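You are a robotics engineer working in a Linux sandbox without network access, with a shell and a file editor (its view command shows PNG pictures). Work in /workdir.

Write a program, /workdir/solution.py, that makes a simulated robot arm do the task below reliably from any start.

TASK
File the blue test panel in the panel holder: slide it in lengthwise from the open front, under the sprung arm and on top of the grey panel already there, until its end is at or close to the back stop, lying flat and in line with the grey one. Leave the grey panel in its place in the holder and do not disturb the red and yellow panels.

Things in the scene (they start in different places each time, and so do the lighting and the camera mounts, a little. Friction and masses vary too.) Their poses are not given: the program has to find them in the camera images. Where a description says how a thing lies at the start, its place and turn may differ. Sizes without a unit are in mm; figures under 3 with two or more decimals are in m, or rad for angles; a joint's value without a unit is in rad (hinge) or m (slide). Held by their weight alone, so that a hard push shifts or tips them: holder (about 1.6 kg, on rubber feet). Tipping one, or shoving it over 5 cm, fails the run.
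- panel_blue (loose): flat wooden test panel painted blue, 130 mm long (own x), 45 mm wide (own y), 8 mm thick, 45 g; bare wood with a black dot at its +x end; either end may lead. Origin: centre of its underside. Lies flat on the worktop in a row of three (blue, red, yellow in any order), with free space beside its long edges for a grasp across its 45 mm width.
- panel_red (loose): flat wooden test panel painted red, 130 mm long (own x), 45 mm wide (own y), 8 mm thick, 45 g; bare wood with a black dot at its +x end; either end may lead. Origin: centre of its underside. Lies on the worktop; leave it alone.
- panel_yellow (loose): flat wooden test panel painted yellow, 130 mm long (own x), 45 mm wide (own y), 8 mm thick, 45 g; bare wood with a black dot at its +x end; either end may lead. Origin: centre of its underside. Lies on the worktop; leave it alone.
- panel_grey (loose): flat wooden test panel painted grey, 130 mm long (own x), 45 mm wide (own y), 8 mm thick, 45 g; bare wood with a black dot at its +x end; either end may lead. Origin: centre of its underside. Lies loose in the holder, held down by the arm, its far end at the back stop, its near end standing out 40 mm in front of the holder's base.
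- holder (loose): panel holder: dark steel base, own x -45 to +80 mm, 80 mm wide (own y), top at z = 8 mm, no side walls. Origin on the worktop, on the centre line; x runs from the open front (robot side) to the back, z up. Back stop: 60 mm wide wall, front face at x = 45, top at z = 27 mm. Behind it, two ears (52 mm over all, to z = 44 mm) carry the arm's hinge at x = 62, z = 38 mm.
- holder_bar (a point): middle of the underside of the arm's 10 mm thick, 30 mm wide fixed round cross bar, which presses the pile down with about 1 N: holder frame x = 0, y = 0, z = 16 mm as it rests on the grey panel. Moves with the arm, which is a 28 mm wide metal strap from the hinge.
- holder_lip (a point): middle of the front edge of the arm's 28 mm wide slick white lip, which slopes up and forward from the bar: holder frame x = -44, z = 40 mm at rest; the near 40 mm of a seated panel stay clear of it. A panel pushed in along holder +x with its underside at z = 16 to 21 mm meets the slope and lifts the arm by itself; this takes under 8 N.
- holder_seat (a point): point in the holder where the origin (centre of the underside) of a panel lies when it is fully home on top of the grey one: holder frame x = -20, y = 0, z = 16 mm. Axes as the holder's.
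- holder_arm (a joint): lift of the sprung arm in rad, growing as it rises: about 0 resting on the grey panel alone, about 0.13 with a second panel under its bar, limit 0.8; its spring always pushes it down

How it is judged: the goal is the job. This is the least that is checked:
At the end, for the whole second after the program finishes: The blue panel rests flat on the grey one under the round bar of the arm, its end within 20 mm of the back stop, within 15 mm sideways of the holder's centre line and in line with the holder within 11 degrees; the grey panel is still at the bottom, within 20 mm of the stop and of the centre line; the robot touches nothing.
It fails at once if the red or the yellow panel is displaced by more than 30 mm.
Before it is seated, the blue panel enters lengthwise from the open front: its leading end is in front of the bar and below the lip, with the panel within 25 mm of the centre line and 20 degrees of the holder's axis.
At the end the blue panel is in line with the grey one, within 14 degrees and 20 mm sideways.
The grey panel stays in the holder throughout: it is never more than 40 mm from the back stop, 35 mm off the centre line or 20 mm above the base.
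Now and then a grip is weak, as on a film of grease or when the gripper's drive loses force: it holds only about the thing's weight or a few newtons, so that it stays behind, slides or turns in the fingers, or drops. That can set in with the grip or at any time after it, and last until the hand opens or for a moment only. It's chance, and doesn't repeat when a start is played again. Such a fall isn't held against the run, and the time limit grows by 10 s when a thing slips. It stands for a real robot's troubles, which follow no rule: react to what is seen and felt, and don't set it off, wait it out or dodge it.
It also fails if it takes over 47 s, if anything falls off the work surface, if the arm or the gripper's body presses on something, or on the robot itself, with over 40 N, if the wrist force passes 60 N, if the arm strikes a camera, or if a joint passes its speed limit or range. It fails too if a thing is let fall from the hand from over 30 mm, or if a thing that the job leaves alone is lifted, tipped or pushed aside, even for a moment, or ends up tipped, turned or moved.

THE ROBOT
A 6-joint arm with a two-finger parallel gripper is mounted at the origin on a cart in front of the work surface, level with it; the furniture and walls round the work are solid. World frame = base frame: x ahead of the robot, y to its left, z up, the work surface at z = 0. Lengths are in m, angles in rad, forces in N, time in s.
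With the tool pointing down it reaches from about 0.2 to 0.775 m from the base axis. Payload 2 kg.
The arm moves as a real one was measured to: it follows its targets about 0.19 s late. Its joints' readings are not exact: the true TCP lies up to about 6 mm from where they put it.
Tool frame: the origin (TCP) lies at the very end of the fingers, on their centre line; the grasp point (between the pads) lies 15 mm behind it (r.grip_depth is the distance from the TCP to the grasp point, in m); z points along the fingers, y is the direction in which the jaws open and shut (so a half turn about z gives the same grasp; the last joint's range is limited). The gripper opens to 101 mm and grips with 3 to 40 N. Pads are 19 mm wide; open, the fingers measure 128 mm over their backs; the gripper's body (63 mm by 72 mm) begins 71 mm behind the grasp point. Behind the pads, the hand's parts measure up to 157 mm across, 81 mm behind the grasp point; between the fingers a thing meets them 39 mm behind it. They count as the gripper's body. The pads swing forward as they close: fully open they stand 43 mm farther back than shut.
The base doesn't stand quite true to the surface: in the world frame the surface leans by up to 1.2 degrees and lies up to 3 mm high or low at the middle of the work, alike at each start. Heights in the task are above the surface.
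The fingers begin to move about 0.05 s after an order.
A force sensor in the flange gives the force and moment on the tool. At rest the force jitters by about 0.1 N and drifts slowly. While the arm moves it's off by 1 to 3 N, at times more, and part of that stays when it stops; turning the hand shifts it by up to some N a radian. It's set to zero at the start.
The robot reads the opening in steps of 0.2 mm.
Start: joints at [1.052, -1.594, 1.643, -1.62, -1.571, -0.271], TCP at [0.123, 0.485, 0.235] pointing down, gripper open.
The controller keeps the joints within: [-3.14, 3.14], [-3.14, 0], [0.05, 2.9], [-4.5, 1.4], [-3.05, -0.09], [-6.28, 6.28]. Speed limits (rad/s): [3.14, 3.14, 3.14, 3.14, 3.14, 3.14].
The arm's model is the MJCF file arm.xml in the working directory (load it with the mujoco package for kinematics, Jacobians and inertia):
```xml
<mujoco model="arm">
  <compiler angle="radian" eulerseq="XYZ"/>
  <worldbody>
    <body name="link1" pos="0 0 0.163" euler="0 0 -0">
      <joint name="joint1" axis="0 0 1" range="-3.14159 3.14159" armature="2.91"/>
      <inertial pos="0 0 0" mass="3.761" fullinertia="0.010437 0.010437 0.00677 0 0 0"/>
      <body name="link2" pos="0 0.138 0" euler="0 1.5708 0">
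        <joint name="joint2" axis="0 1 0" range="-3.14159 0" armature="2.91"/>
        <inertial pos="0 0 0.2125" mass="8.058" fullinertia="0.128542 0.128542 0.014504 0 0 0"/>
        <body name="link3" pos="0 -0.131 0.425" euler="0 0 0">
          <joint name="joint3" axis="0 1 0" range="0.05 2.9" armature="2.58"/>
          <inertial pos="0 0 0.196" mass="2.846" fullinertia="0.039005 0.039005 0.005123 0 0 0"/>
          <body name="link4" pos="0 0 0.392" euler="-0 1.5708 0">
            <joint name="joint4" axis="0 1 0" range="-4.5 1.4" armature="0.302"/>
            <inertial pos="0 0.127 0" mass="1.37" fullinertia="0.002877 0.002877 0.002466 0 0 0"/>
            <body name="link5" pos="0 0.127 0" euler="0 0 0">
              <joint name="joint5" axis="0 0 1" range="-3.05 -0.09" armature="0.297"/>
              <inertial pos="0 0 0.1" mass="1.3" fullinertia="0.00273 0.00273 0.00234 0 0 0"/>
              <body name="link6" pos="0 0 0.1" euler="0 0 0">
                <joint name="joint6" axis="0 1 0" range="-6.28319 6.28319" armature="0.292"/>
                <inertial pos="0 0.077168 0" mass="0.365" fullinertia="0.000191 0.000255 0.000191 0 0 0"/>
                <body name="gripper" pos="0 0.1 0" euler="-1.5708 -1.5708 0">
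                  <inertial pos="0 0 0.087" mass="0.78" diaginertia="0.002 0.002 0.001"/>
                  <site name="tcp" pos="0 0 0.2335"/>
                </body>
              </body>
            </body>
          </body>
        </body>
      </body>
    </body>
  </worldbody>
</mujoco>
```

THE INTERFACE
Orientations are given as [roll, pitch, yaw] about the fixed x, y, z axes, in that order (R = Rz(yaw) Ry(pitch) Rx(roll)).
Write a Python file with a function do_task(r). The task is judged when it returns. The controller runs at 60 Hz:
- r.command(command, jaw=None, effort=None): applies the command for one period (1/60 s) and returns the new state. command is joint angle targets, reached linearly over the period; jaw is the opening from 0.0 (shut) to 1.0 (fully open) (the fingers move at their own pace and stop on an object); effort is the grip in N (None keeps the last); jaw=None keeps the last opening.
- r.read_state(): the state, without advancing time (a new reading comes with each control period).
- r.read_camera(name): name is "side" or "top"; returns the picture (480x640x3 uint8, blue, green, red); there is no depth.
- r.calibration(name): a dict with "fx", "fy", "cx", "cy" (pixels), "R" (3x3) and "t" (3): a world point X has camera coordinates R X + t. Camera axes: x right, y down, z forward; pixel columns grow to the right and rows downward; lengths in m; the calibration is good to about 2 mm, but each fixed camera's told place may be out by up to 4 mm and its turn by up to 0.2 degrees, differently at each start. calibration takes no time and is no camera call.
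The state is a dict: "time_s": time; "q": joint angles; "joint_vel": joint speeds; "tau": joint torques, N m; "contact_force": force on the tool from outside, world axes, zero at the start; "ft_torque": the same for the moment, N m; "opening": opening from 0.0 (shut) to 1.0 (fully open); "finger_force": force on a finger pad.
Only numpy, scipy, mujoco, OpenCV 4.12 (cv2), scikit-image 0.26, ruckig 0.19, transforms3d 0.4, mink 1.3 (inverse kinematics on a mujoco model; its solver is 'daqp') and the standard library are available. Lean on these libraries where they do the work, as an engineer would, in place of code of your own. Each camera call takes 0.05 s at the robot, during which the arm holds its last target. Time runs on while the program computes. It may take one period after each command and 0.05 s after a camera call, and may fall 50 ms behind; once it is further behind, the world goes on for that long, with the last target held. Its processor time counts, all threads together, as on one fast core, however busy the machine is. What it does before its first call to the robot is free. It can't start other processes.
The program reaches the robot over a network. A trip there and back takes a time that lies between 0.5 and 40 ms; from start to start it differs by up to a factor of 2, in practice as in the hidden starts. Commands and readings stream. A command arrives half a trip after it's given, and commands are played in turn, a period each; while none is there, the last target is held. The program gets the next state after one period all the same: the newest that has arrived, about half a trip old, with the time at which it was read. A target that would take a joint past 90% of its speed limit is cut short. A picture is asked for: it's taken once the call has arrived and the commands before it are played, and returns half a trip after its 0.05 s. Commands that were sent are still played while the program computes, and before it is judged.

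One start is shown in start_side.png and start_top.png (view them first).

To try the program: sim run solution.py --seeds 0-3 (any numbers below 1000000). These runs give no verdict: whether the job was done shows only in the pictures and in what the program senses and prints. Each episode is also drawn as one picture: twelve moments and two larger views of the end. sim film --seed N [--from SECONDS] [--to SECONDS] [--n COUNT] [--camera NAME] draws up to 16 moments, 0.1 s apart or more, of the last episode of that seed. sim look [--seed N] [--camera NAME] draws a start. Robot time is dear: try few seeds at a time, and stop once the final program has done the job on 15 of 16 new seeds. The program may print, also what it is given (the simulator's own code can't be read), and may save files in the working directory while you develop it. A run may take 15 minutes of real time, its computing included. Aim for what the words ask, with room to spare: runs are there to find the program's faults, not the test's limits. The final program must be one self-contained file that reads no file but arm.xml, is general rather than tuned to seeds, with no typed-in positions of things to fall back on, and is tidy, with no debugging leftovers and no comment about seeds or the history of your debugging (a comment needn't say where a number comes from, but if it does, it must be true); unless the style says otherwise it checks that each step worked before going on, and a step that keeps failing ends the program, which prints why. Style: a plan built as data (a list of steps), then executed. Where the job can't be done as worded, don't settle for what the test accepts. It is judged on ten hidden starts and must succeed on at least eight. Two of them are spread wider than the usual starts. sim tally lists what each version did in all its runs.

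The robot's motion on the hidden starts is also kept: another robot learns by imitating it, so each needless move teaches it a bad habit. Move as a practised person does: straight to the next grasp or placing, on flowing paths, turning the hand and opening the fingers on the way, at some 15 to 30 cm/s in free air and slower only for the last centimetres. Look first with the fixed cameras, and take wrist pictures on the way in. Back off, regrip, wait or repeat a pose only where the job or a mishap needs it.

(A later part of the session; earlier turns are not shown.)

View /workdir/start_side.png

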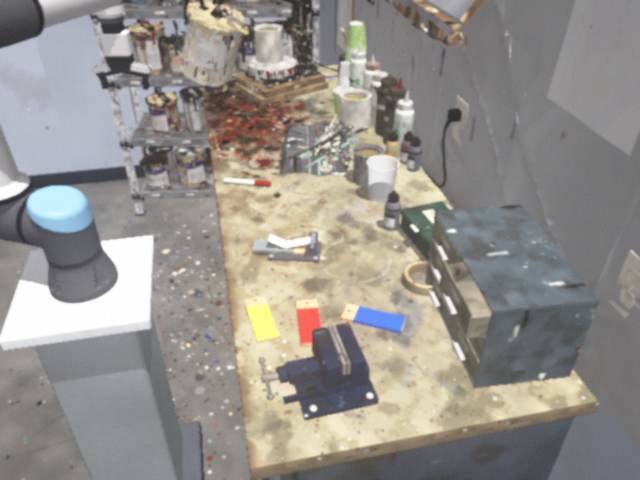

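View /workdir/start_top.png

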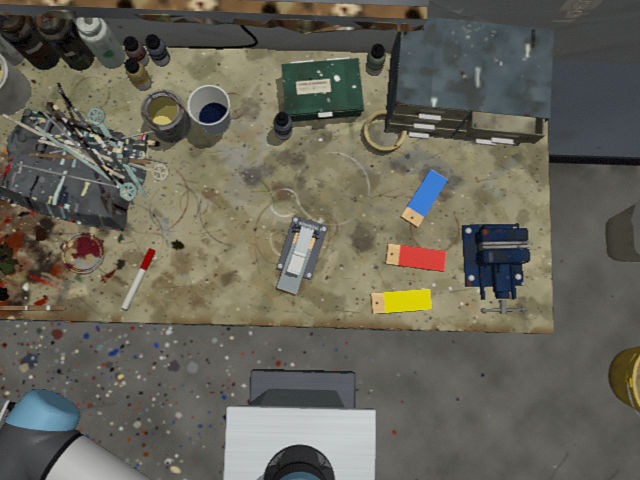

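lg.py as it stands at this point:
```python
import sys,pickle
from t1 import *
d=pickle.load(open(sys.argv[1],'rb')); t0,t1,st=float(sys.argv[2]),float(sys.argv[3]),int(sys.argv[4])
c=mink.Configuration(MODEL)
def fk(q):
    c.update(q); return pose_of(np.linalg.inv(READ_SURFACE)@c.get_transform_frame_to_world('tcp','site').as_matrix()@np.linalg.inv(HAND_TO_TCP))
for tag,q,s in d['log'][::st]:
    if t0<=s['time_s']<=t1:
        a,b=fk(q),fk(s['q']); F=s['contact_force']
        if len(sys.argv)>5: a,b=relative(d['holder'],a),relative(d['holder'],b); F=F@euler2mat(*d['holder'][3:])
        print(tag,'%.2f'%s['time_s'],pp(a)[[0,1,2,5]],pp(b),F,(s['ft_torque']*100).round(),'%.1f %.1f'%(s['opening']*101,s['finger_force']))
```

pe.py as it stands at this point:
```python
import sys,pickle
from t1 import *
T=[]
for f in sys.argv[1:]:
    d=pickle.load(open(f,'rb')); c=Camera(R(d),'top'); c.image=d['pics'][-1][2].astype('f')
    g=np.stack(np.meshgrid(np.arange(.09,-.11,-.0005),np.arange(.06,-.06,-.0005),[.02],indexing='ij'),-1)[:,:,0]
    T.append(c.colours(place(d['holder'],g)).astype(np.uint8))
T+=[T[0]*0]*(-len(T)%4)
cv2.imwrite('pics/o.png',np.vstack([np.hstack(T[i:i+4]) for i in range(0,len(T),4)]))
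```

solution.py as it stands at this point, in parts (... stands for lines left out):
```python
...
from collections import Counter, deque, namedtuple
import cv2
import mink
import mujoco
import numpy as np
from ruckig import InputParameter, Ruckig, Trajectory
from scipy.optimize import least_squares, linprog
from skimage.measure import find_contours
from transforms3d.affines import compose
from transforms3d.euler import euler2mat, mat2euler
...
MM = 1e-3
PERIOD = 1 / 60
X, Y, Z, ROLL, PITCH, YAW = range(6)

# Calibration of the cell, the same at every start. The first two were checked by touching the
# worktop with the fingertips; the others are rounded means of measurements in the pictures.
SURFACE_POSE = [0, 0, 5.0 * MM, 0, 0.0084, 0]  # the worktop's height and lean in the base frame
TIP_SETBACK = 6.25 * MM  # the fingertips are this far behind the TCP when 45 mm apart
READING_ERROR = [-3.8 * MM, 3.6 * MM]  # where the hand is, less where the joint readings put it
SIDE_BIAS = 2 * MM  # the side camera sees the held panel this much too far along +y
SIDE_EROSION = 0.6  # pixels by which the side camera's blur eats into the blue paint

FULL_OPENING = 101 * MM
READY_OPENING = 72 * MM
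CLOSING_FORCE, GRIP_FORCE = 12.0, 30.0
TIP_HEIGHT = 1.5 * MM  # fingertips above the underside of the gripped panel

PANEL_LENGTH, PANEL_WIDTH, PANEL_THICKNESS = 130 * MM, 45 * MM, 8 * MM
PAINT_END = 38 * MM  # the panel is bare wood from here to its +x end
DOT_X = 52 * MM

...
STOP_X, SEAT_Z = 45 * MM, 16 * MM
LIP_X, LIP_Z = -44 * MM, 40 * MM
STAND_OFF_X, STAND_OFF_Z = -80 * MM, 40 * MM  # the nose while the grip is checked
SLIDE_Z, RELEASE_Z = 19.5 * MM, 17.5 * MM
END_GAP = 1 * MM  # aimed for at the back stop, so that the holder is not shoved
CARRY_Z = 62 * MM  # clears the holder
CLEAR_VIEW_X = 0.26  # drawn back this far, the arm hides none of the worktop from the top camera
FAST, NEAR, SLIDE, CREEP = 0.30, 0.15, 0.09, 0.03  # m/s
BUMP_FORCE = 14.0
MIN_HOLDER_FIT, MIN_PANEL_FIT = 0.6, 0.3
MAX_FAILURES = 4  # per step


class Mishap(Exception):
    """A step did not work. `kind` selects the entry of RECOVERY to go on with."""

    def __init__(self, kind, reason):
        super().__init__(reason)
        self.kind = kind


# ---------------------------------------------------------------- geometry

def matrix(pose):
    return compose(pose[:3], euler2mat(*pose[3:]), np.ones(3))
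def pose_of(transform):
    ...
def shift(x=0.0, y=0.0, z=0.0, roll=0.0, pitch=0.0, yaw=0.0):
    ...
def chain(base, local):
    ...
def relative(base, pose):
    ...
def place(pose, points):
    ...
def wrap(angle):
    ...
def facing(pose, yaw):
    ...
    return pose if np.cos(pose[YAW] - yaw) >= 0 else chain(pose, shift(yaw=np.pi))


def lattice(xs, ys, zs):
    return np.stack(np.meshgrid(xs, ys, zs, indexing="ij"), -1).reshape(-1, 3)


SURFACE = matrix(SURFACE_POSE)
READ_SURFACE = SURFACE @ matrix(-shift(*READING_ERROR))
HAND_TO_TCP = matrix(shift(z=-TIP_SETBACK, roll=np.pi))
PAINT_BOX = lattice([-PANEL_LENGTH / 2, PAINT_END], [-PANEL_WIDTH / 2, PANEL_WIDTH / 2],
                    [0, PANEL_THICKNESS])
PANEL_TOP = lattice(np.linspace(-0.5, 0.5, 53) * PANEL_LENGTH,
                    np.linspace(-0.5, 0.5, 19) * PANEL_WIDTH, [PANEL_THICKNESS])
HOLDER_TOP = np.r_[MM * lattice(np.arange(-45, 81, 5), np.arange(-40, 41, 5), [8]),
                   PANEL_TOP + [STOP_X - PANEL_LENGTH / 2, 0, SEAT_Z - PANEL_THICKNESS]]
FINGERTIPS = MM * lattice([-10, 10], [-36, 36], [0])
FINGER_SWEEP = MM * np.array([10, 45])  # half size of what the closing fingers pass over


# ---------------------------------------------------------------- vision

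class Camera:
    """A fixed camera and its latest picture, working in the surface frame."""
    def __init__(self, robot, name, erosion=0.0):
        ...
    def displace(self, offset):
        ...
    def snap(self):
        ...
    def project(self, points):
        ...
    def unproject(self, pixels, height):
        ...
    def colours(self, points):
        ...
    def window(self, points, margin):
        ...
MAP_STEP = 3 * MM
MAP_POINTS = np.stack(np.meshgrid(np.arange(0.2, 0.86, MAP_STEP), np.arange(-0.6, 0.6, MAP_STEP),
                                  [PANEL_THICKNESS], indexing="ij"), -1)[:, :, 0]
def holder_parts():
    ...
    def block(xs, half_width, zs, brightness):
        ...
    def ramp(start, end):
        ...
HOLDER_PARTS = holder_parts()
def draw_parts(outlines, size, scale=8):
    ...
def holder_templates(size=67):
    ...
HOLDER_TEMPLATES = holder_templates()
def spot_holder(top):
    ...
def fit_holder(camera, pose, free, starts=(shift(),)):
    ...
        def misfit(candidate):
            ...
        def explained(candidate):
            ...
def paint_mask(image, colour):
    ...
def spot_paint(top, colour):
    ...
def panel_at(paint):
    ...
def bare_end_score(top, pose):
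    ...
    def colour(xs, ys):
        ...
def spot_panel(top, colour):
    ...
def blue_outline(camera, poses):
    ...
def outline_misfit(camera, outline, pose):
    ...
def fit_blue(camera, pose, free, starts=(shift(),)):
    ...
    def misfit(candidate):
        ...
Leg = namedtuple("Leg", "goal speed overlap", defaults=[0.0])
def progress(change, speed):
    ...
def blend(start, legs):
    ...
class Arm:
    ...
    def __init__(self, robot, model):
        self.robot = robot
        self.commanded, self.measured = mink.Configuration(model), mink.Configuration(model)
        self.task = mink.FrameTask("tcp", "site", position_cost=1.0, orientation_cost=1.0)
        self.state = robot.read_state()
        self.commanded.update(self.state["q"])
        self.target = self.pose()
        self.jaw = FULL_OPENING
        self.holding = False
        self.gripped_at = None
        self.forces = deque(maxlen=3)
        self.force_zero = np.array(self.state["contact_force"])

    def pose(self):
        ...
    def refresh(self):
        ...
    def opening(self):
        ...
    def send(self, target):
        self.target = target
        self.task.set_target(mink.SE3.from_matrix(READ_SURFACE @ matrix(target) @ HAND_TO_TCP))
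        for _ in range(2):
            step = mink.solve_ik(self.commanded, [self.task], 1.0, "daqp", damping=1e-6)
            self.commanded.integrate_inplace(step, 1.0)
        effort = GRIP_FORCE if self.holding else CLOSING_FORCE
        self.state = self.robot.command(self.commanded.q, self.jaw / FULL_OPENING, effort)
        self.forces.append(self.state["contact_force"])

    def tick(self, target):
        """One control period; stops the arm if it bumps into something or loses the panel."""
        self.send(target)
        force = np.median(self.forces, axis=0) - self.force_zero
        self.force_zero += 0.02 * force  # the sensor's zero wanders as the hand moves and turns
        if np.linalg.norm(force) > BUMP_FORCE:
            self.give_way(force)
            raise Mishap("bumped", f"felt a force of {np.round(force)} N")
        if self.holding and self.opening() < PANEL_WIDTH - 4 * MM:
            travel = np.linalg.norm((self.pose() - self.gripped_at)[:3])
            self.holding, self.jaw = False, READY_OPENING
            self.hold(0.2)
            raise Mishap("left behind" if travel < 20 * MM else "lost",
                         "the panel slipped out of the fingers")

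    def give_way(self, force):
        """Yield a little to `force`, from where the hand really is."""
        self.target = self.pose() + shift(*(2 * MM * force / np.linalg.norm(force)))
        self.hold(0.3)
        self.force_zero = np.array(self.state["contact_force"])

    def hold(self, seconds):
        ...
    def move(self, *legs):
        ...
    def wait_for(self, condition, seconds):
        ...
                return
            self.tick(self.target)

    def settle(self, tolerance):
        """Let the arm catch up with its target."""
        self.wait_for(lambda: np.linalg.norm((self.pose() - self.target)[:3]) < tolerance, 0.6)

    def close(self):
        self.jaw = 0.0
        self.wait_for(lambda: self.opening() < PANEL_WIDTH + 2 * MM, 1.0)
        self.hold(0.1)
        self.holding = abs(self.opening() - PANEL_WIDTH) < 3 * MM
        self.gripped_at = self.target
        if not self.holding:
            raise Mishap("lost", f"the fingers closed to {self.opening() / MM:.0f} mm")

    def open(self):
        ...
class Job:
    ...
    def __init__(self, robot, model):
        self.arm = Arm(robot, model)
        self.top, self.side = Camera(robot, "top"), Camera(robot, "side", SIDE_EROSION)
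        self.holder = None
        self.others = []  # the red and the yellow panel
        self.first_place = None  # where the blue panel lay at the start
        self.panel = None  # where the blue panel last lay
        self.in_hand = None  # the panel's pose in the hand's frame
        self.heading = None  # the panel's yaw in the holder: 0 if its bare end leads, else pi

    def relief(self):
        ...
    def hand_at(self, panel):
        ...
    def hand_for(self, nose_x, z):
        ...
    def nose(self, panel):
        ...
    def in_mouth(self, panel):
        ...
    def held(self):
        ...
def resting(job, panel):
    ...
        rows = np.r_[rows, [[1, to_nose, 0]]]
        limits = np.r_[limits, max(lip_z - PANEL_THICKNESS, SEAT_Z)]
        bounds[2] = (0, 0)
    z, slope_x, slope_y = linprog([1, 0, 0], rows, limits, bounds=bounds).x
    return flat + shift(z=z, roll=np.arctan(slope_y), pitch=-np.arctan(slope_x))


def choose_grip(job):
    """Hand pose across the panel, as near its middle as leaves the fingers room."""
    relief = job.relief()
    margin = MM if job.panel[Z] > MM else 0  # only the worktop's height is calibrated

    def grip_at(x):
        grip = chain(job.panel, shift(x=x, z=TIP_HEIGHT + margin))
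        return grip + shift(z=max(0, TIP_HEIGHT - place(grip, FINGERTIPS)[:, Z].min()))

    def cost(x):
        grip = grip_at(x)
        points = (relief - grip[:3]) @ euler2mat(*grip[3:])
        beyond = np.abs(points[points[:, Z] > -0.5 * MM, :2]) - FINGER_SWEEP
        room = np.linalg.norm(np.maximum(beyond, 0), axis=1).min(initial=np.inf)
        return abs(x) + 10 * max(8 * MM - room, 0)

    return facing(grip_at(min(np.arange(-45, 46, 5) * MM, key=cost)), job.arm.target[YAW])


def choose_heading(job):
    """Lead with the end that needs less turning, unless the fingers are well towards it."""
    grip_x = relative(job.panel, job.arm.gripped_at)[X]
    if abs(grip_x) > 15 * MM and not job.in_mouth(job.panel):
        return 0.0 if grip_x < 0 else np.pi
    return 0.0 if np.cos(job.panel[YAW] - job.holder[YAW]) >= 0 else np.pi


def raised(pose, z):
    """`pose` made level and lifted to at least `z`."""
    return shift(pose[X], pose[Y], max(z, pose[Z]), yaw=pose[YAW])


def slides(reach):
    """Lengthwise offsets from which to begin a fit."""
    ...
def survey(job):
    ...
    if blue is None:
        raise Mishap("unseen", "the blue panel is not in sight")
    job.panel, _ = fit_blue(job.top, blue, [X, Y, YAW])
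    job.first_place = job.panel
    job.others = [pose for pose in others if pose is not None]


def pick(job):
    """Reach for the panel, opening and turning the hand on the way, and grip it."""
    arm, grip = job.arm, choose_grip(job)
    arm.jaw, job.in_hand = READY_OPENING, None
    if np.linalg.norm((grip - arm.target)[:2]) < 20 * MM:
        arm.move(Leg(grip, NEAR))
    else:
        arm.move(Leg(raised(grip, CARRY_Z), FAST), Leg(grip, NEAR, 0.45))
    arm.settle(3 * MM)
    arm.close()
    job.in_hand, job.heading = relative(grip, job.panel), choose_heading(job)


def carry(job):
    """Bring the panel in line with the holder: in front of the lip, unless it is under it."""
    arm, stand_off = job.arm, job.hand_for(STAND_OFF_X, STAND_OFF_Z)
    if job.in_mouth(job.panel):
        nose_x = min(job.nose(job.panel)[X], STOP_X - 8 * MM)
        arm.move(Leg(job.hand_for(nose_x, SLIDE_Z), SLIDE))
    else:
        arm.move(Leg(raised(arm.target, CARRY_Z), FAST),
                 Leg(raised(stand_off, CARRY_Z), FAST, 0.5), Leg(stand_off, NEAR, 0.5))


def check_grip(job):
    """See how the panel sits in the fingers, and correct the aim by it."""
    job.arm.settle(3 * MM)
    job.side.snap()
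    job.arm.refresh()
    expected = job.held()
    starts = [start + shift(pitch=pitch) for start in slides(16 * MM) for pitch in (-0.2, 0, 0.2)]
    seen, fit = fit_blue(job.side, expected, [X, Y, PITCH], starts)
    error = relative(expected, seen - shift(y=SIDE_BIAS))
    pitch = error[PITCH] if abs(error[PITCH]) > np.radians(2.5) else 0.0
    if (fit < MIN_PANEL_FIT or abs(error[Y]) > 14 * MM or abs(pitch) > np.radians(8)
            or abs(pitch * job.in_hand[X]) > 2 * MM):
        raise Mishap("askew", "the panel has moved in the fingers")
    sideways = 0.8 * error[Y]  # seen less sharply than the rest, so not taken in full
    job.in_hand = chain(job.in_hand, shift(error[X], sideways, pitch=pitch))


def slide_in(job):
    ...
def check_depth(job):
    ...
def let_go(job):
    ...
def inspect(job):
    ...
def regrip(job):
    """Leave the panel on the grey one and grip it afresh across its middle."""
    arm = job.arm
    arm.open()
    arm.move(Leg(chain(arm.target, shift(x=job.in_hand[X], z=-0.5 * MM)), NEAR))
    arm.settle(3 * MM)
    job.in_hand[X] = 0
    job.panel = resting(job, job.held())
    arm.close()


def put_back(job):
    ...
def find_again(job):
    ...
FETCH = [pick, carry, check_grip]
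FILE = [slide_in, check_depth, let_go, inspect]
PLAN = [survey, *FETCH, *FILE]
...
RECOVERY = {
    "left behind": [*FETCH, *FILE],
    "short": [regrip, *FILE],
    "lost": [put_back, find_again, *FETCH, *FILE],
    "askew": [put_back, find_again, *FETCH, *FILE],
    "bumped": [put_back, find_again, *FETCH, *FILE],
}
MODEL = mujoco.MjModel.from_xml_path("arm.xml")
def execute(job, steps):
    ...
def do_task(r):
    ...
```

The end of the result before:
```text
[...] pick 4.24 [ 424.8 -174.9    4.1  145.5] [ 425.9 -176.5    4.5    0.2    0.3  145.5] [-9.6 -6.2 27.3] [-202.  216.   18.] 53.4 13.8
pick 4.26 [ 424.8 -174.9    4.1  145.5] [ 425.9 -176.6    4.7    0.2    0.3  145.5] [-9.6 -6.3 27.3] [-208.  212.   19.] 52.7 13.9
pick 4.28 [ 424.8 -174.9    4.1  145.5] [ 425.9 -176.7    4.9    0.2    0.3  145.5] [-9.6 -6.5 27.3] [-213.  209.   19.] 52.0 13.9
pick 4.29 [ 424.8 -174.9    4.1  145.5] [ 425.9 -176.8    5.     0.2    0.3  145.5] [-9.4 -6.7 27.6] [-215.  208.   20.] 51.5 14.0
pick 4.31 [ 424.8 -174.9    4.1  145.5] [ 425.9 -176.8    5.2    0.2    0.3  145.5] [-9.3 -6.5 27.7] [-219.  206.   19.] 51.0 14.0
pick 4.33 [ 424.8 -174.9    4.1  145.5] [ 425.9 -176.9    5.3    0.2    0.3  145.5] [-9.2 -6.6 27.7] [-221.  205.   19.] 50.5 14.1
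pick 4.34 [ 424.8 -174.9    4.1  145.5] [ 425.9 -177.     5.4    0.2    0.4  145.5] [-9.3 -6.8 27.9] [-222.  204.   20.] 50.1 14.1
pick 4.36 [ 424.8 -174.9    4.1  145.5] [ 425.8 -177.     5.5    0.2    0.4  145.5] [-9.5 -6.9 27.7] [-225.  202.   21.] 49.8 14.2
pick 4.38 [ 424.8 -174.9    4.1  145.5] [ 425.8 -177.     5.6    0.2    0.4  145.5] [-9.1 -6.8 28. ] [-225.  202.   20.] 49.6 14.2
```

```bash
cd /workdir; python - <<'E'
s=open('solution.py').read()
def rep(a,b):
    global s
    assert s.count(a)==1,(a,s.count(a)); s=s.replace(a,b)
rep('''TIP_SETBACK = 6.25 * MM  # the fingertips are this far behind the TCP when 45 mm apart
''','''FINGER_LINK, FINGER_SHUT = 55 * MM, 0.0576  # a finger swings on such a link, from this angle
''')
rep('''READY_OPENING = 72 * MM
''','''READY_OPENING = 82 * MM
SWEEP_OPENING = 76 * MM  # from here in, the closing fingertips are below the panel's top
''')
rep('''SURFACE = matrix(SURFACE_POSE)
''','''def setback(opening):
    """How far behind the TCP the fingertips stand at an opening."""
    sine = np.sin(FINGER_SHUT) + opening / (2 * FINGER_LINK)
    return FINGER_LINK * (np.cos(FINGER_SHUT) - np.sqrt(1 - sine ** 2))


OPENINGS = np.linspace(PANEL_WIDTH, READY_OPENING, 30)
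TIP_LIFTS = setback(OPENINGS) - setback(PANEL_WIDTH)  # fingertips above the hand's pose
SURFACE = matrix(SURFACE_POSE)
''')
rep("z=-TIP_SETBACK","z=-setback(PANEL_WIDTH)")
rep('''FINGER_SWEEP = MM * np.array([10, 45])  # half size of what the closing fingers pass over''','''FINGER_SWEEP = MM * np.array([10, 45])  # half size of the least that closing fingers pass over''')
rep('''    def __init__(self, kind, reason):
        super().__init__(reason)
        self.kind = kind
''','''    def __init__(self, kind, reason, force=None):
        super().__init__(reason)
        self.kind, self.force = kind, force
''')
rep('''f"felt a force of {np.round(force)} N")''','''f"felt a force of {np.linalg.norm(force):.0f} N", force)''')
rep('''        self.hold(0.3)
''','''        if not self.holding:
            self.jaw = READY_OPENING
        self.hold(0.4)
''')
rep('''    def close(self):
        self.jaw = 0.0
        self.wait_for(lambda: self.opening() < PANEL_WIDTH + 2 * MM, 1.0)
        self.hold(0.1)
''','''    def close(self, grip):
        """Close on the panel while rising to `grip`, the fingers swinging down no faster."""
        for pose in [*blend(self.target, [Leg(grip, NEAR)]), *[grip] * 60]:
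            below = -min(relative(grip, pose)[Z], relative(grip, self.pose())[Z]) - 0.6 * MM
            self.jaw = np.interp(below, TIP_LIFTS, OPENINGS, left=0.0)
            self.tick(pose)
            if self.jaw == 0 and self.opening() < PANEL_WIDTH + 2 * MM:
                break
        self.hold(0.1)
''')
rep('''        self.heading = None''','''        self.aim = shift()  # correction to the next grip, learnt from fumbled ones
        self.heading = None''')
a=s.index('def choose_grip'); b=s.index('def choose_heading')
s=s[:a]+'''def choose_grip(job):
    """Hand pose across the panel, as near its middle as leaves the fingers room, and its dip.

    The fingertips swing down as they close. Starting with the hand dipped below the grip brings
    them beside the panel while still wide apart, so that they centre it despite an error of aim.
    """
    relief, wanted_room = job.relief(), 9 * MM
    margin = MM if job.panel[Z] > MM else 0  # only the worktop's height is calibrated

    def grip_at(x):
        grip = chain(job.panel, shift(x=x, z=TIP_HEIGHT + margin))
        return grip + shift(z=max(0, TIP_HEIGHT - place(grip, FINGERTIPS)[:, Z].min()))

    def room_at(x):
        grip = grip_at(x)
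        points = (relief - grip[:3]) @ euler2mat(*grip[3:])
        beyond = np.abs(points[points[:, Z] > -0.5 * MM, :2]) - FINGER_SWEEP
        return np.linalg.norm(np.maximum(beyond, 0), axis=1).min(initial=np.inf)

    x = min(np.arange(-45, 46, 5) * MM,
            key=lambda x: abs(x) + 10 * max(wanted_room - room_at(x), 0))
    sweep = min(SWEEP_OPENING, 2 * (FINGER_SWEEP[Y] - FINGER_THICKNESS + room_at(x) - wanted_room))
    dip = np.interp(sweep, OPENINGS, TIP_LIFTS) + TIP_HEIGHT + margin - PANEL_THICKNESS
    if dip < 0 or job.in_mouth(job.panel):  # there the lip is close under the hand
        dip = 0.0
    return facing(grip_at(x), job.arm.target[YAW]), dip


'''+s[b:]
rep("CLOSING_FORCE, GRIP_FORCE =","FINGER_THICKNESS = 13.5 * MM\nCLOSING_FORCE, GRIP_FORCE =")
a=s.index('def pick'); b=s.index('def carry')
s=s[:a]+'''def pick(job):
    """Reach for the panel, opening and turning the hand on the way, and grip it."""
    arm = job.arm
    grip, dip = choose_grip(job)
    aimed = grip + job.aim
    start = chain(aimed, shift(z=-dip))
    arm.jaw, job.in_hand = READY_OPENING, None
    if np.linalg.norm((start - arm.target)[:2]) < 20 * MM:
        arm.move(Leg(start, NEAR))
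    else:
        arm.move(Leg(raised(start, CARRY_Z), FAST), Leg(start, NEAR, 0.45))
    arm.settle(4 * MM)
    try:
        arm.close(aimed)
    except Mishap as mishap:
        if mishap.kind != "bumped":
            raise
        jaw_axis = euler2mat(*grip[3:])[:, Y]  # friction drags the hand to the finger that touched
        job.aim += shift(*(6 * MM * np.sign(mishap.force @ jaw_axis) * jaw_axis)) + shift(z=MM / 2)
        raise Mishap("fumbled", "a finger came down on top of the panel") from mishap
    job.in_hand = relative(grip + shift(z=job.aim[Z]), job.panel)
    job.heading = choose_heading(job)


'''+s[b:]
rep("    arm.close()\n\n\ndef put_back","    arm.close(arm.target)\n\n\ndef put_back")
rep("slides(16 * MM) for pitch","slides(24 * MM) for pitch")
rep("abs(error[Y]) > 14 * MM","abs(error[Y]) > 16 * MM")
rep("0.8 * error[Y]","0.85 * error[Y]")
open('solution.py','w').write(s)
E
awk 'length>100' solution.py
cat > f_off.py <<'E'
_cg=choose_grip
def choose_grip(job):
    g,d=_cg(job); print('dip',d); return g,0.
E
cat solution.py devtail.py > dev.py;  sim run dev.py --seeds 105 | tee out.txt; f=$(grep -o 'data/r_.*pkl' out.txt); python lg.py $f 3.7 5.1 2 | cut -c1-170; cat solution.py devtail.py f_off.py > dev_off.py; sim run dev_off.py --seeds 105
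```

```text
seed 105: ran (13.09 s, 0.27 s of it while the program computed)
  peaks (forces smoothed over 0.04 s; joint_speed as a share of its limit): {'wrist_N': 5.1, 'joint_speed': 0.46}
  printed:
    in_hand [ 0.  -0.  -1.5]
    in_hand [-6.1 -8.6 -1.5]
    Filed: 1.7 mm from the stop, 0.1 mm aside, 0.1 degrees out of line
    survey@0.0 pick@0.4 carry@4.6 check_grip@6.8 slide_in@7.0 check_depth@9.0 let_go@9.1 inspect@10.1 10.175
    TOP   [41.9 -3.5] -0.5 0.59 holder [583.3 223.3] 0
    /workdir/data/r_5832.pkl
seed 105 drawn, picture: /workdir/pics/film_40_105.png
1 run
pick 3.71 [ 425.4 -174.2   -2.1  145.5] [ 425.3 -173.7   17.5    0.    -0.   145.4] [-3.8 -1.9 -0.4] [  2. -11.  20.] 81.9 0.0
pick 3.74 [ 425.4 -174.2   -3.2  145.5] [ 425.3 -173.8   13.4   -0.    -0.   145.5] [-3.8 -2.   0.3] [  5. -10.  19.] 81.9 0.0
pick 3.77 [ 425.4 -174.2   -3.9  145.5] [ 425.4 -174.     9.7   -0.    -0.   145.5] [-3.8 -2.4 -0.7] [  3. -11.  21.] 81.9 0.0
pick 3.81 [ 425.4 -174.2   -4.1  145.5] [ 425.3 -173.9    6.5   -0.    -0.   145.5] [-4.1 -2.  -0.5] [  3. -11.  19.] 81.9 0.0
pick 3.84 [ 425.4 -174.2   -4.2  145.5] [ 425.3 -174.     3.8   -0.    -0.   145.5] [-4.3 -1.8 -0.6] [  2. -11.  21.] 81.9 0.0
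pick 3.88 [ 425.4 -174.2   -4.2  145.5] [ 425.3 -174.1    1.7   -0.    -0.   145.5] [-3.9 -1.7 -0.3] [  3. -10.  19.] 81.9 0.0
pick 3.91 [ 425.4 -174.2   -4.2  145.5] [ 425.3 -174.1    0.1   -0.    -0.   145.5] [-4.3 -1.9  0.1] [  4. -11.  20.] 81.9 0.0
pick 3.94 [ 425.4 -174.2   -4.2  145.5] [ 425.4 -174.1   -1.    -0.    -0.   145.5] [-3.7 -2.1 -0.1] [  3. -11.  19.] 81.9 0.0
pick 3.98 [ 425.4 -174.2   -4.1  145.5] [ 425.3 -174.2   -1.9    0.    -0.   145.5] [-4.4 -1.8  0.2] [  3. -10.  20.] 81.9 0.0
pick 4.01 [ 425.4 -174.2   -3.8  145.5] [ 425.4 -174.1   -2.6   -0.    -0.   145.5] [-4.  -1.5 -0.1] [  3. -11.  19.] 80.0 0.0
pick 4.04 [ 425.4 -174.2   -3.1  145.5] [ 425.3 -174.1   -3.1   -0.    -0.   145.5] [-4.3 -1.7  0. ] [  3. -12.  20.] 75.9 0.0
pick 4.08 [ 425.4 -174.2   -2.2  145.5] [ 425.4 -174.2   -3.3   -0.    -0.   145.5] [-4.3 -2.1 -0.2] [  3. -12.  20.] 71.8 0.0
pick 4.11 [ 425.4 -174.2   -1.2  145.5] [ 425.4 -174.2   -3.4   -0.    -0.   145.5] [-4.2 -1.9 -0.2] [  3. -11.  20.] 67.5 0.0
pick 4.14 [ 425.4 -174.2   -0.2  145.5] [ 425.3 -174.2   -3.3    0.    -0.   145.5] [-4.2 -2.  -0.1] [  4. -12.  19.] 63.2 0.0
pick 4.17 [ 425.4 -174.2    0.7  145.5] [ 425.4 -174.2   -3.    -0.    -0.   145.5] [-4.3 -2.1  0.3] [  5. -10.  20.] 59.4 0.0
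pick 4.21 [ 425.4 -174.2    1.2  145.5] [ 425.4 -174.2   -2.5    0.    -0.   145.5] [-4.5 -2.3 -0.2] [  1. -10.  21.] 58.7 0.0
pick 4.24 [ 425.4 -174.2    1.5  145.5] [ 425.4 -174.2   -1.9   -0.    -0.   145.5] [-4.4 -2.3 -0.1] [-4. -6. 21.] 58.0 0.0
pick 4.28 [ 425.4 -174.2    1.5  145.5] [ 425.4 -174.2   -1.3   -0.    -0.   145.5] [-4.6 -2.4 -0.3] [-12.  -4.  20.] 57.0 0.1
pick 4.31 [ 425.4 -174.2    1.5  145.5] [ 425.4 -174.2   -0.6    0.    -0.   145.5] [-4.4 -2.1  0.3] [-14.  -1.  20.] 55.3 0.2
pick 4.34 [ 425.4 -174.2    1.5  145.5] [ 425.4 -174.3   -0.1    0.     0.   145.5] [-4.5 -2.3  0.4] [-14.  -1.  21.] 53.4 0.2
pick 4.38 [ 425.4 -174.2    1.5  145.5] [ 425.5 -174.2    0.3    0.     0.   145.5] [-4.2 -2.1  0.4] [-11.  -2.  20.] 51.2 0.2
pick 4.41 [ 425.4 -174.2    1.5  145.5] [ 425.4 -174.3    0.7    0.     0.   145.5] [-4.4 -2.5 -0.1] [-15.   0.  20.] 49.3 0.1
pick 4.44 [ 425.4 -174.2    1.5  145.5] [ 425.5 -174.3    0.9    0.     0.   145.5] [-4.7 -2.4 -0.1] [-15.  -3.  21.] 47.7 0.1
pick 4.47 [ 425.4 -174.2    1.5  145.5] [ 425.5 -174.2    1.1    0.     0.   145.5] [-4.2 -2.   0.2] [-5. -5. 20.] 46.2 0.2
pick 4.51 [ 425.4 -174.2    1.5  145.5] [ 425.4 -174.3    1.2    0.     0.   145.5] [-4.8 -3.   0.3] [-9. -2. 19.] 45.0 0.4
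pick 4.54 [ 425.4 -174.2    1.5  145.5] [ 425.5 -174.3    1.4    0.     0.   145.5] [-3.8 -2.1 -0.2] [  1. -14.  20.] 44.5 12.0
carry 4.58 [ 425.4 -174.2    1.5  145.5] [ 425.5 -174.3    1.4    0.     0.   145.5] [-8.   1.6 18.2] [111. 140.  18.] 44.1 27.1
carry 4.61 [ 425.4 -174.2    1.6  145.5] [ 425.6 -174.4    1.6    0.     0.   145.5] [-4.1 -1.9  1.7] [ 5. -9. 19.] 43.8 28.1
carry 4.64 [ 425.4 -174.2    1.9  145.5] [ 425.6 -174.3    1.6    0.     0.   145.5] [-3.8 -2.4  1.3] [ -8. -24.  19.] 43.8 28.2
carry 4.67 [ 425.4 -174.2    2.6  145.5] [ 425.6 -174.3    1.6    0.     0.   145.5] [-3.6 -2.2  1.3] [ -6. -23.  20.] 43.8 28.3
carry 4.71 [ 425.4 -174.2    3.8  145.5] [ 425.5 -174.3    1.6    0.     0.   145.5] [-3.9 -2.3  0.3] [ -2. -16.  20.] 43.8 28.5
carry 4.74 [ 425.4 -174.2    5.6  145.5] [ 425.4 -174.2    1.7   -0.     0.   145.5] [-4.  -2.2 -0.9] [  3. -11.  20.] 43.8 28.8
carry 4.78 [ 425.4 -174.2    8.3  145.5] [ 425.4 -174.2    2.    -0.    -0.   145.5] [-4.1 -2.  -0.5] [  4. -10.  19.] 43.8 28.8
carry 4.81 [ 425.4 -174.2   11.7  145.5] [ 425.3 -174.1    2.5   -0.    -0.   145.5] [-4.  -1.8 -0.7] [  3. -10.  20.] 43.8 28.8
carry 4.84 [ 425.4 -174.2   15.8  145.5] [ 425.3 -174.1    3.4   -0.    -0.   145.5] [-4.3 -2.  -1. ] [  3. -11.  20.] 43.8 28.8
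carry 4.88 [ 425.4 -174.2   20.3  145.5] [ 425.3 -174.1    4.8   -0.    -0.   145.5] [-4.2 -1.7 -1.7] [ -1. -13.  19.] 43.8 28.8
carry 4.91 [ 425.4 -174.1   25.2  145.5] [ 425.3 -174.1    6.7   -0.    -0.   145.5] [-4.5 -2.  -1.1] [  1. -11.  19.] 43.8 28.8
carry 4.94 [ 425.4 -173.8   30.3  145.6] [ 425.3 -174.1    9.2   -0.    -0.   145.5] [-4.3 -2.1 -0.8] [  1. -11.  19.] 43.8 28.8
carry 4.97 [ 425.4 -173.1   35.5  145.6] [ 425.3 -174.1   12.2   -0.    -0.   145.5] [-4.3 -1.6 -1.4] [  1. -11.  20.] 43.8 28.8
carry 5.01 [ 425.5 -172.    40.5  145.7] [ 425.3 -174.1   15.7   -0.    -0.   145.5] [-3.9 -1.9 -1.7] [ -2. -12.  20.] 43.8 28.8
carry 5.04 [ 425.5 -170.1   45.2  145.9] [ 425.4 -174.    19.6   -0.    -0.   145.5] [-4.2 -1.3 -1.1] [ -3. -11.  18.] 43.8 28.8
carry 5.08 [ 425.6 -167.4   49.6  146.1] [ 425.5 -173.7   23.8   -0.    -0.   145.6] [-4.3 -2.1 -1. ] [ -3. -12.  21.] 43.8 28.8
seed 105: ran (13.84 s, 0.25 s of it while the program computed)
  peaks (forces smoothed over 0.04 s; joint_speed as a share of its limit): {'wrist_N': 25.66, 'joint_speed': 0.46}
  printed:
    dip 0.005672896761441089
    pick: a finger came down on top of the panel
    dip 0.005672896761441089
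    in_hand [ 0. -0. -2.]
    in_hand [-7.  -7.9 -2. ]
    Filed: 1.4 mm from the stop, 0.8 mm aside, 0.1 degrees out of line
    survey@0.0 pick@0.4 pick@4.5 carry@5.3 check_grip@7.6 slide_in@7.8 check_depth@9.8 let_go@9.9 inspect@10.9 10.9417
    TOP   [41.9 -2.1] 0.0 0.51 holder [583.3 223.3] 0
    /workdir/data/r_5832.pkl
seed 105 drawn, picture: /workdir/pics/film_41_105.png
1 run
```

```bash
cd /workdir; python - <<'E'
s=open('solution.py').read()
def rep(a,b):
    global s
    assert s.count(a)==1,(a,s.count(a)); s=s.replace(a,b)
rep('''        effort = GRIP_FORCE if self.holding else CLOSING_FORCE
''','''        self.effort = min(self.effort + 2, GRIP_FORCE) if self.holding else CLOSING_FORCE
''')
rep("self.jaw / FULL_OPENING, effort)","self.jaw / FULL_OPENING, self.effort)")
rep("        self.jaw = FULL_OPENING\n","        self.jaw, self.effort = FULL_OPENING, CLOSING_FORCE\n")
open('solution.py','w').write(s)
E
sim run solution.py --seeds 200-207 | grep -v printed
```

```text
seed 200: ran (11.48 s, 0.2 s of it while the program computed)
  peaks (forces smoothed over 0.04 s; joint_speed as a share of its limit): {'wrist_N': 4.42, 'joint_speed': 0.41}
    Filed: 3.2 mm from the stop, 1.3 mm aside, 0.1 degrees out of line
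seed 201: ran (11.76 s, 0.19 s of it while the program computed)
  peaks (forces smoothed over 0.04 s; joint_speed as a share of its limit): {'wrist_N': 4.54, 'joint_speed': 0.36}
    Filed: 1.3 mm from the stop, 1.8 mm aside, 1.5 degrees out of line
seed 202: ran (12.21 s, 0.21 s of it while the program computed)
  peaks (forces smoothed over 0.04 s; joint_speed as a share of its limit): {'wrist_N': 4.09, 'joint_speed': 0.31}
    Filed: 2.0 mm from the stop, 1.0 mm aside, 0.2 degrees out of line
seed 203: ran (11.22 s, 0.21 s of it while the program computed)
  peaks (forces smoothed over 0.04 s; joint_speed as a share of its limit): {'wrist_N': 12.77, 'joint_speed': 0.31}
    Filed: 1.4 mm from the stop, 0.7 mm aside, 0.4 degrees out of line
seed 204: ran (11.08 s, 0.2 s of it while the program computed)
  peaks (forces smoothed over 0.04 s; joint_speed as a share of its limit): {'wrist_N': 4.24, 'joint_speed': 0.6}
    Filed: 1.6 mm from the stop, 0.9 mm aside, 0.6 degrees out of line
seed 205: ran (11.92 s, 0.2 s of it while the program computed)
  peaks (forces smoothed over 0.04 s; joint_speed as a share of its limit): {'wrist_N': 7.3, 'joint_speed': 0.3}
    Filed: 3.6 mm from the stop, 1.5 mm aside, 0.1 degrees out of line
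seed 206: ran (10.76 s, 0.21 s of it while the program computed)
  peaks (forces smoothed over 0.04 s; joint_speed as a share of its limit): {'wrist_N': 4.64, 'joint_speed': 0.6}
    Filed: 1.5 mm from the stop, 0.8 mm aside, 1.0 degrees out of line
seed 207: ran (11.22 s, 0.14 s of it while the program computed)
  peaks (forces smoothed over 0.04 s; joint_speed as a share of its limit): {'wrist_N': 4.65, 'joint_speed': 0.39}
    Filed: 2.4 mm from the stop, 1.6 mm aside, 1.7 degrees out of line
seed 200 drawn, picture: /workdir/pics/film_49_200.png
seed 201 drawn, picture: /workdir/pics/film_49_201.png
seed 202 drawn, picture: /workdir/pics/film_49_202.png
seed 203 drawn, picture: /workdir/pics/film_49_203.png
seed 204 drawn, picture: /workdir/pics/film_49_204.png
seed 205 drawn, picture: /workdir/pics/film_49_205.png
seed 206 drawn, picture: /workdir/pics/film_49_206.png
seed 207 drawn, picture: /workdir/pics/film_49_207.png
8 run
```

```bash
cd /workdir; sim run solution.py --seeds 208-215 | grep -v -e printed -e drawn
python - <<'E'
import cv2,glob,numpy as np
T=[]
for s in range(200,216):
    im=cv2.imread(sorted(glob.glob(f'pics/film_*_{s}.png'))[-1])[675:,600:]
    t=cv2.resize(im[150:350,220:420],(400,400),interpolation=cv2.INTER_CUBIC); cv2.putText(t,str(s),(5,25),0,.8,(255,255,255),2); T.append(t)
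cv2.imwrite('pics/o.png',np.vstack([np.hstack(T[i:i+4]) for i in range(0,16,4)]))
E
```

View /workdir/pics/o.png

```text
seed 208: ran (14.29 s, 0.17 s of it while the program computed)
  peaks (forces smoothed over 0.04 s; joint_speed as a share of its limit): {'wrist_N': 4.45, 'joint_speed': 0.27}
    carry: the panel slipped out of the fingers
    Filed: 0.7 mm from the stop, 0.1 mm aside, 0.0 degrees out of line
seed 209: ran (11.02 s, 0.16 s of it while the program computed)
  peaks (forces smoothed over 0.04 s; joint_speed as a share of its limit): {'wrist_N': 4.58, 'joint_speed': 0.38}
    Filed: 2.3 mm from the stop, 2.2 mm aside, 0.0 degrees out of line
seed 210: ran (11.67 s, 0.17 s of it while the program computed)
  peaks (forces smoothed over 0.04 s; joint_speed as a share of its limit): {'wrist_N': 4.71, 'joint_speed': 0.27}
    Filed: 1.3 mm from the stop, 0.4 mm aside, 0.7 degrees out of line
seed 211: ran (11.03 s, 0.17 s of it while the program computed)
  peaks (forces smoothed over 0.04 s; joint_speed as a share of its limit): {'wrist_N': 4.55, 'joint_speed': 0.57}
    Filed: 1.8 mm from the stop, 0.7 mm aside, 0.3 degrees out of line
seed 212: ran (11.21 s, 0.23 s of it while the program computed)
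  peaks (forces smoothed over 0.04 s; joint_speed as a share of its limit): {'wrist_N': 4.32, 'joint_speed': 0.56}
    Filed: 1.0 mm from the stop, 2.4 mm aside, 0.8 degrees out of line
seed 213: ran (11.42 s, 0.22 s of it while the program computed)
  peaks (forces smoothed over 0.04 s; joint_speed as a share of its limit): {'wrist_N': 4.31, 'joint_speed': 0.31}
    Filed: 2.4 mm from the stop, 0.7 mm aside, 1.0 degrees out of line
seed 214: ran (11.52 s, 0.18 s of it while the program computed)
  peaks (forces smoothed over 0.04 s; joint_speed as a share of its limit): {'wrist_N': 3.83, 'joint_speed': 0.23}
    Filed: -0.1 mm from the stop, 1.9 mm aside, 0.3 degrees out of line
seed 215: ran (10.96 s, 0.18 s of it while the program computed)
  peaks (forces smoothed over 0.04 s; joint_speed as a share of its limit): {'wrist_N': 4.19, 'joint_speed': 0.36}
    Filed: -3.3 mm from the stop, 2.5 mm aside, 1.3 degrees out of line
8 run
```

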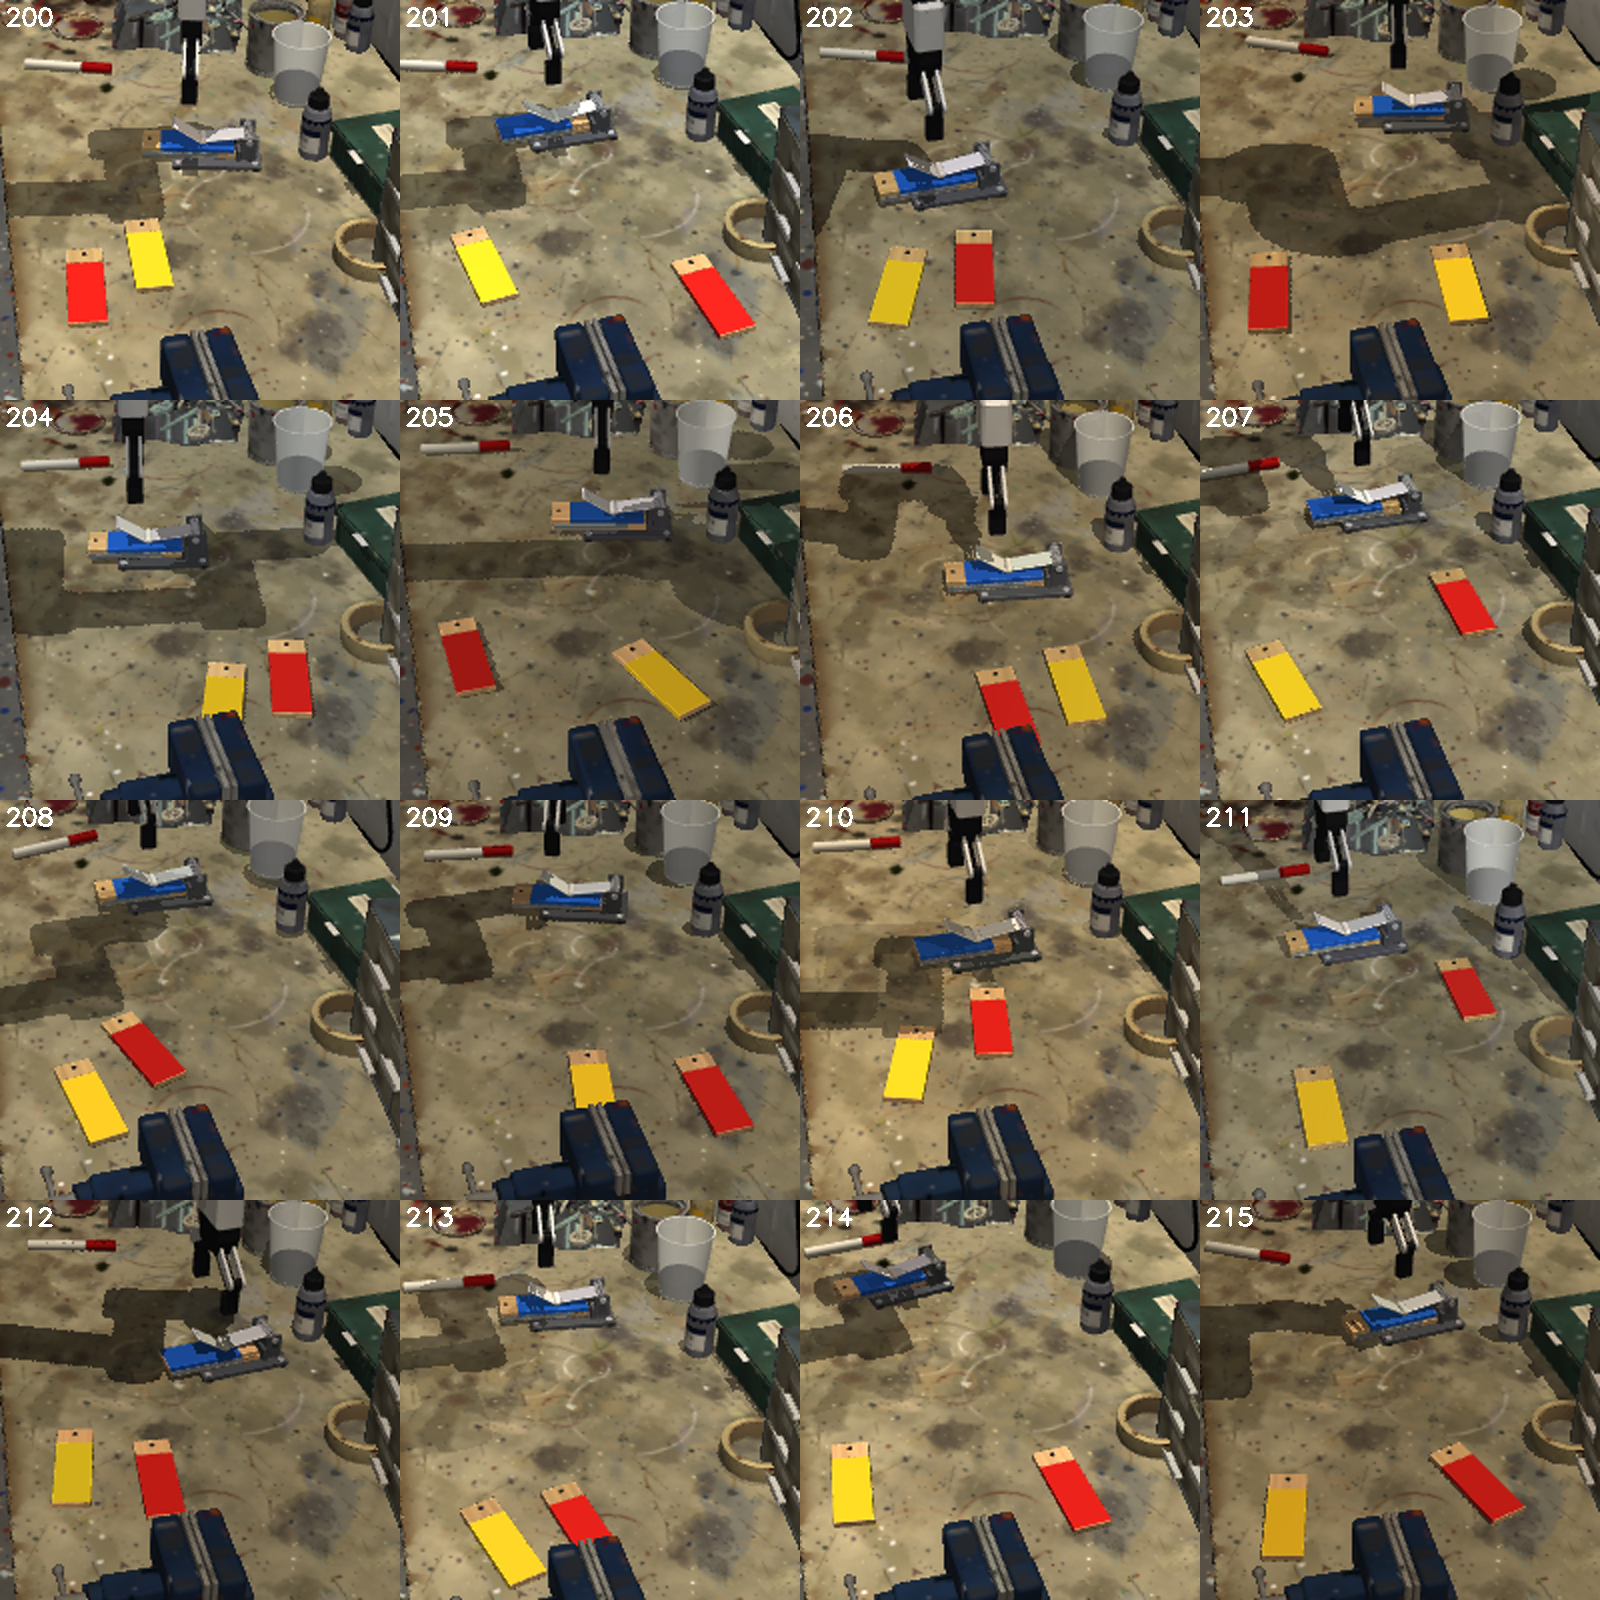

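```bash
cd /workdir; python - <<'E'
import cv2,glob,numpy as np
for s in range(200,216):
    im=cv2.imread(sorted(glob.glob(f'pics/film_*_{s}.png'))[-1]).astype(float); out=[]
    for c in 'ry':
        C=[]
        for t in (im[:225,:300],im[450:675,900:]):
            b,g,r=cv2.split(t[112:190,110:215]); m=(r>2.5*g)&(r>70) if c=='r' else (g>2.5*b)&(g>70)&(r>g*.9)
            n,l,st,ce=cv2.connectedComponentsWithStats(np.uint8(m)); C.append(ce[1+st[1:,4].argmax()])
        out.append(round(float(np.linalg.norm(C[0]-C[1])),2))
    print(s,out,end='; ')
E
echo; sim tally solution.py; mkdir -p scratch; mv dev*.py f_*.py t[1-4].py exp*.py grab.py viz.py v2.py lg.py pv.py pe.py out.txt data scratch/; ls; grep -n "print(" solution.py; python -m pyflakes solution.py 2>&1 | head -3
```

```text
200 [0.0, 0.0]; 201 [0.0, 0.0]; 202 [0.0, 0.0]; 203 [0.0, 0.0]; 204 [0.0, 0.0]; 205 [0.0, 0.0]; 206 [0.0, 0.0]; 207 [0.0, 0.0]; 208 [0.0, 0.0]; 209 [0.0, 0.0]; 210 [0.0, 0.0]; 211 [0.0, 0.0]; 212 [0.0, 0.0]; 213 [0.0, 0.0]; 214 [0.0, 0.0]; 215 [0.0, 0.0]; 
versions 1-7: 23 runs
version 8, dev_slide.py: 1 runs, on seeds 2; peak wrist force 9 N, highest fall 0 mm, largest shift of a thing to be left alone 0 mm
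version 9, dev_mouth.py: 1 runs, on seeds 3; peak wrist force 10 N, highest fall 1 mm, largest shift of a thing to be left alone 0 mm
version 10, dev_red.py: 1 runs, on seeds 0; peak wrist force 8 N, highest fall 14 mm, largest shift of a thing to be left alone 0 mm
version 11, dev_tilt.py: 1 runs, on seeds 5; peak wrist force 40 N, highest fall 2 mm, largest shift of a thing to be left alone 0 mm
version 12, dev_askew.py: 1 runs, on seeds 7; peak wrist force 10 N, highest fall 0 mm, largest shift of a thing to be left alone 0 mm
version 13, dev_tilt.py: 1 runs, on seeds 5; peak wrist force 21 N, highest fall 2 mm, largest shift of a thing to be left alone 0 mm
version 14, dev_drop.py: 1 runs, on seeds 6; peak wrist force 8 N, highest fall 4 mm, largest shift of a thing to be left alone 0 mm
version 15, solution.py: 8 runs, on seeds 100-107; peak wrist force 30 N, highest fall 0 mm, largest shift of a thing to be left alone 0 mm
version 16, dev.py: 1 runs, on seeds 105; peak wrist force 29 N, highest fall 0 mm, largest shift of a thing to be left alone 0 mm
version 17, dev.py: 1 runs, on seeds 105; peak wrist force 5 N, highest fall 0 mm, largest shift of a thing to be left alone 0 mm
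version 18, dev_off.py: 1 runs, on seeds 105; peak wrist force 26 N, highest fall 0 mm, largest shift of a thing to be left alone 0 mm
version 19, solution.py as it stands: 16 runs, on seeds 200-215; peak wrist force 13 N, highest fall 0 mm, largest shift of a thing to be left alone 0 mm
arm.xml
pics
scratch
solution.py
start_side.png
start_top.png
735:    print(f"Filed: {report}")
812:            print(f"{step.__name__}: {mishap}")
814:                print(f"Giving up: {step.__name__} failed {MAX_FAILURES} times")
```

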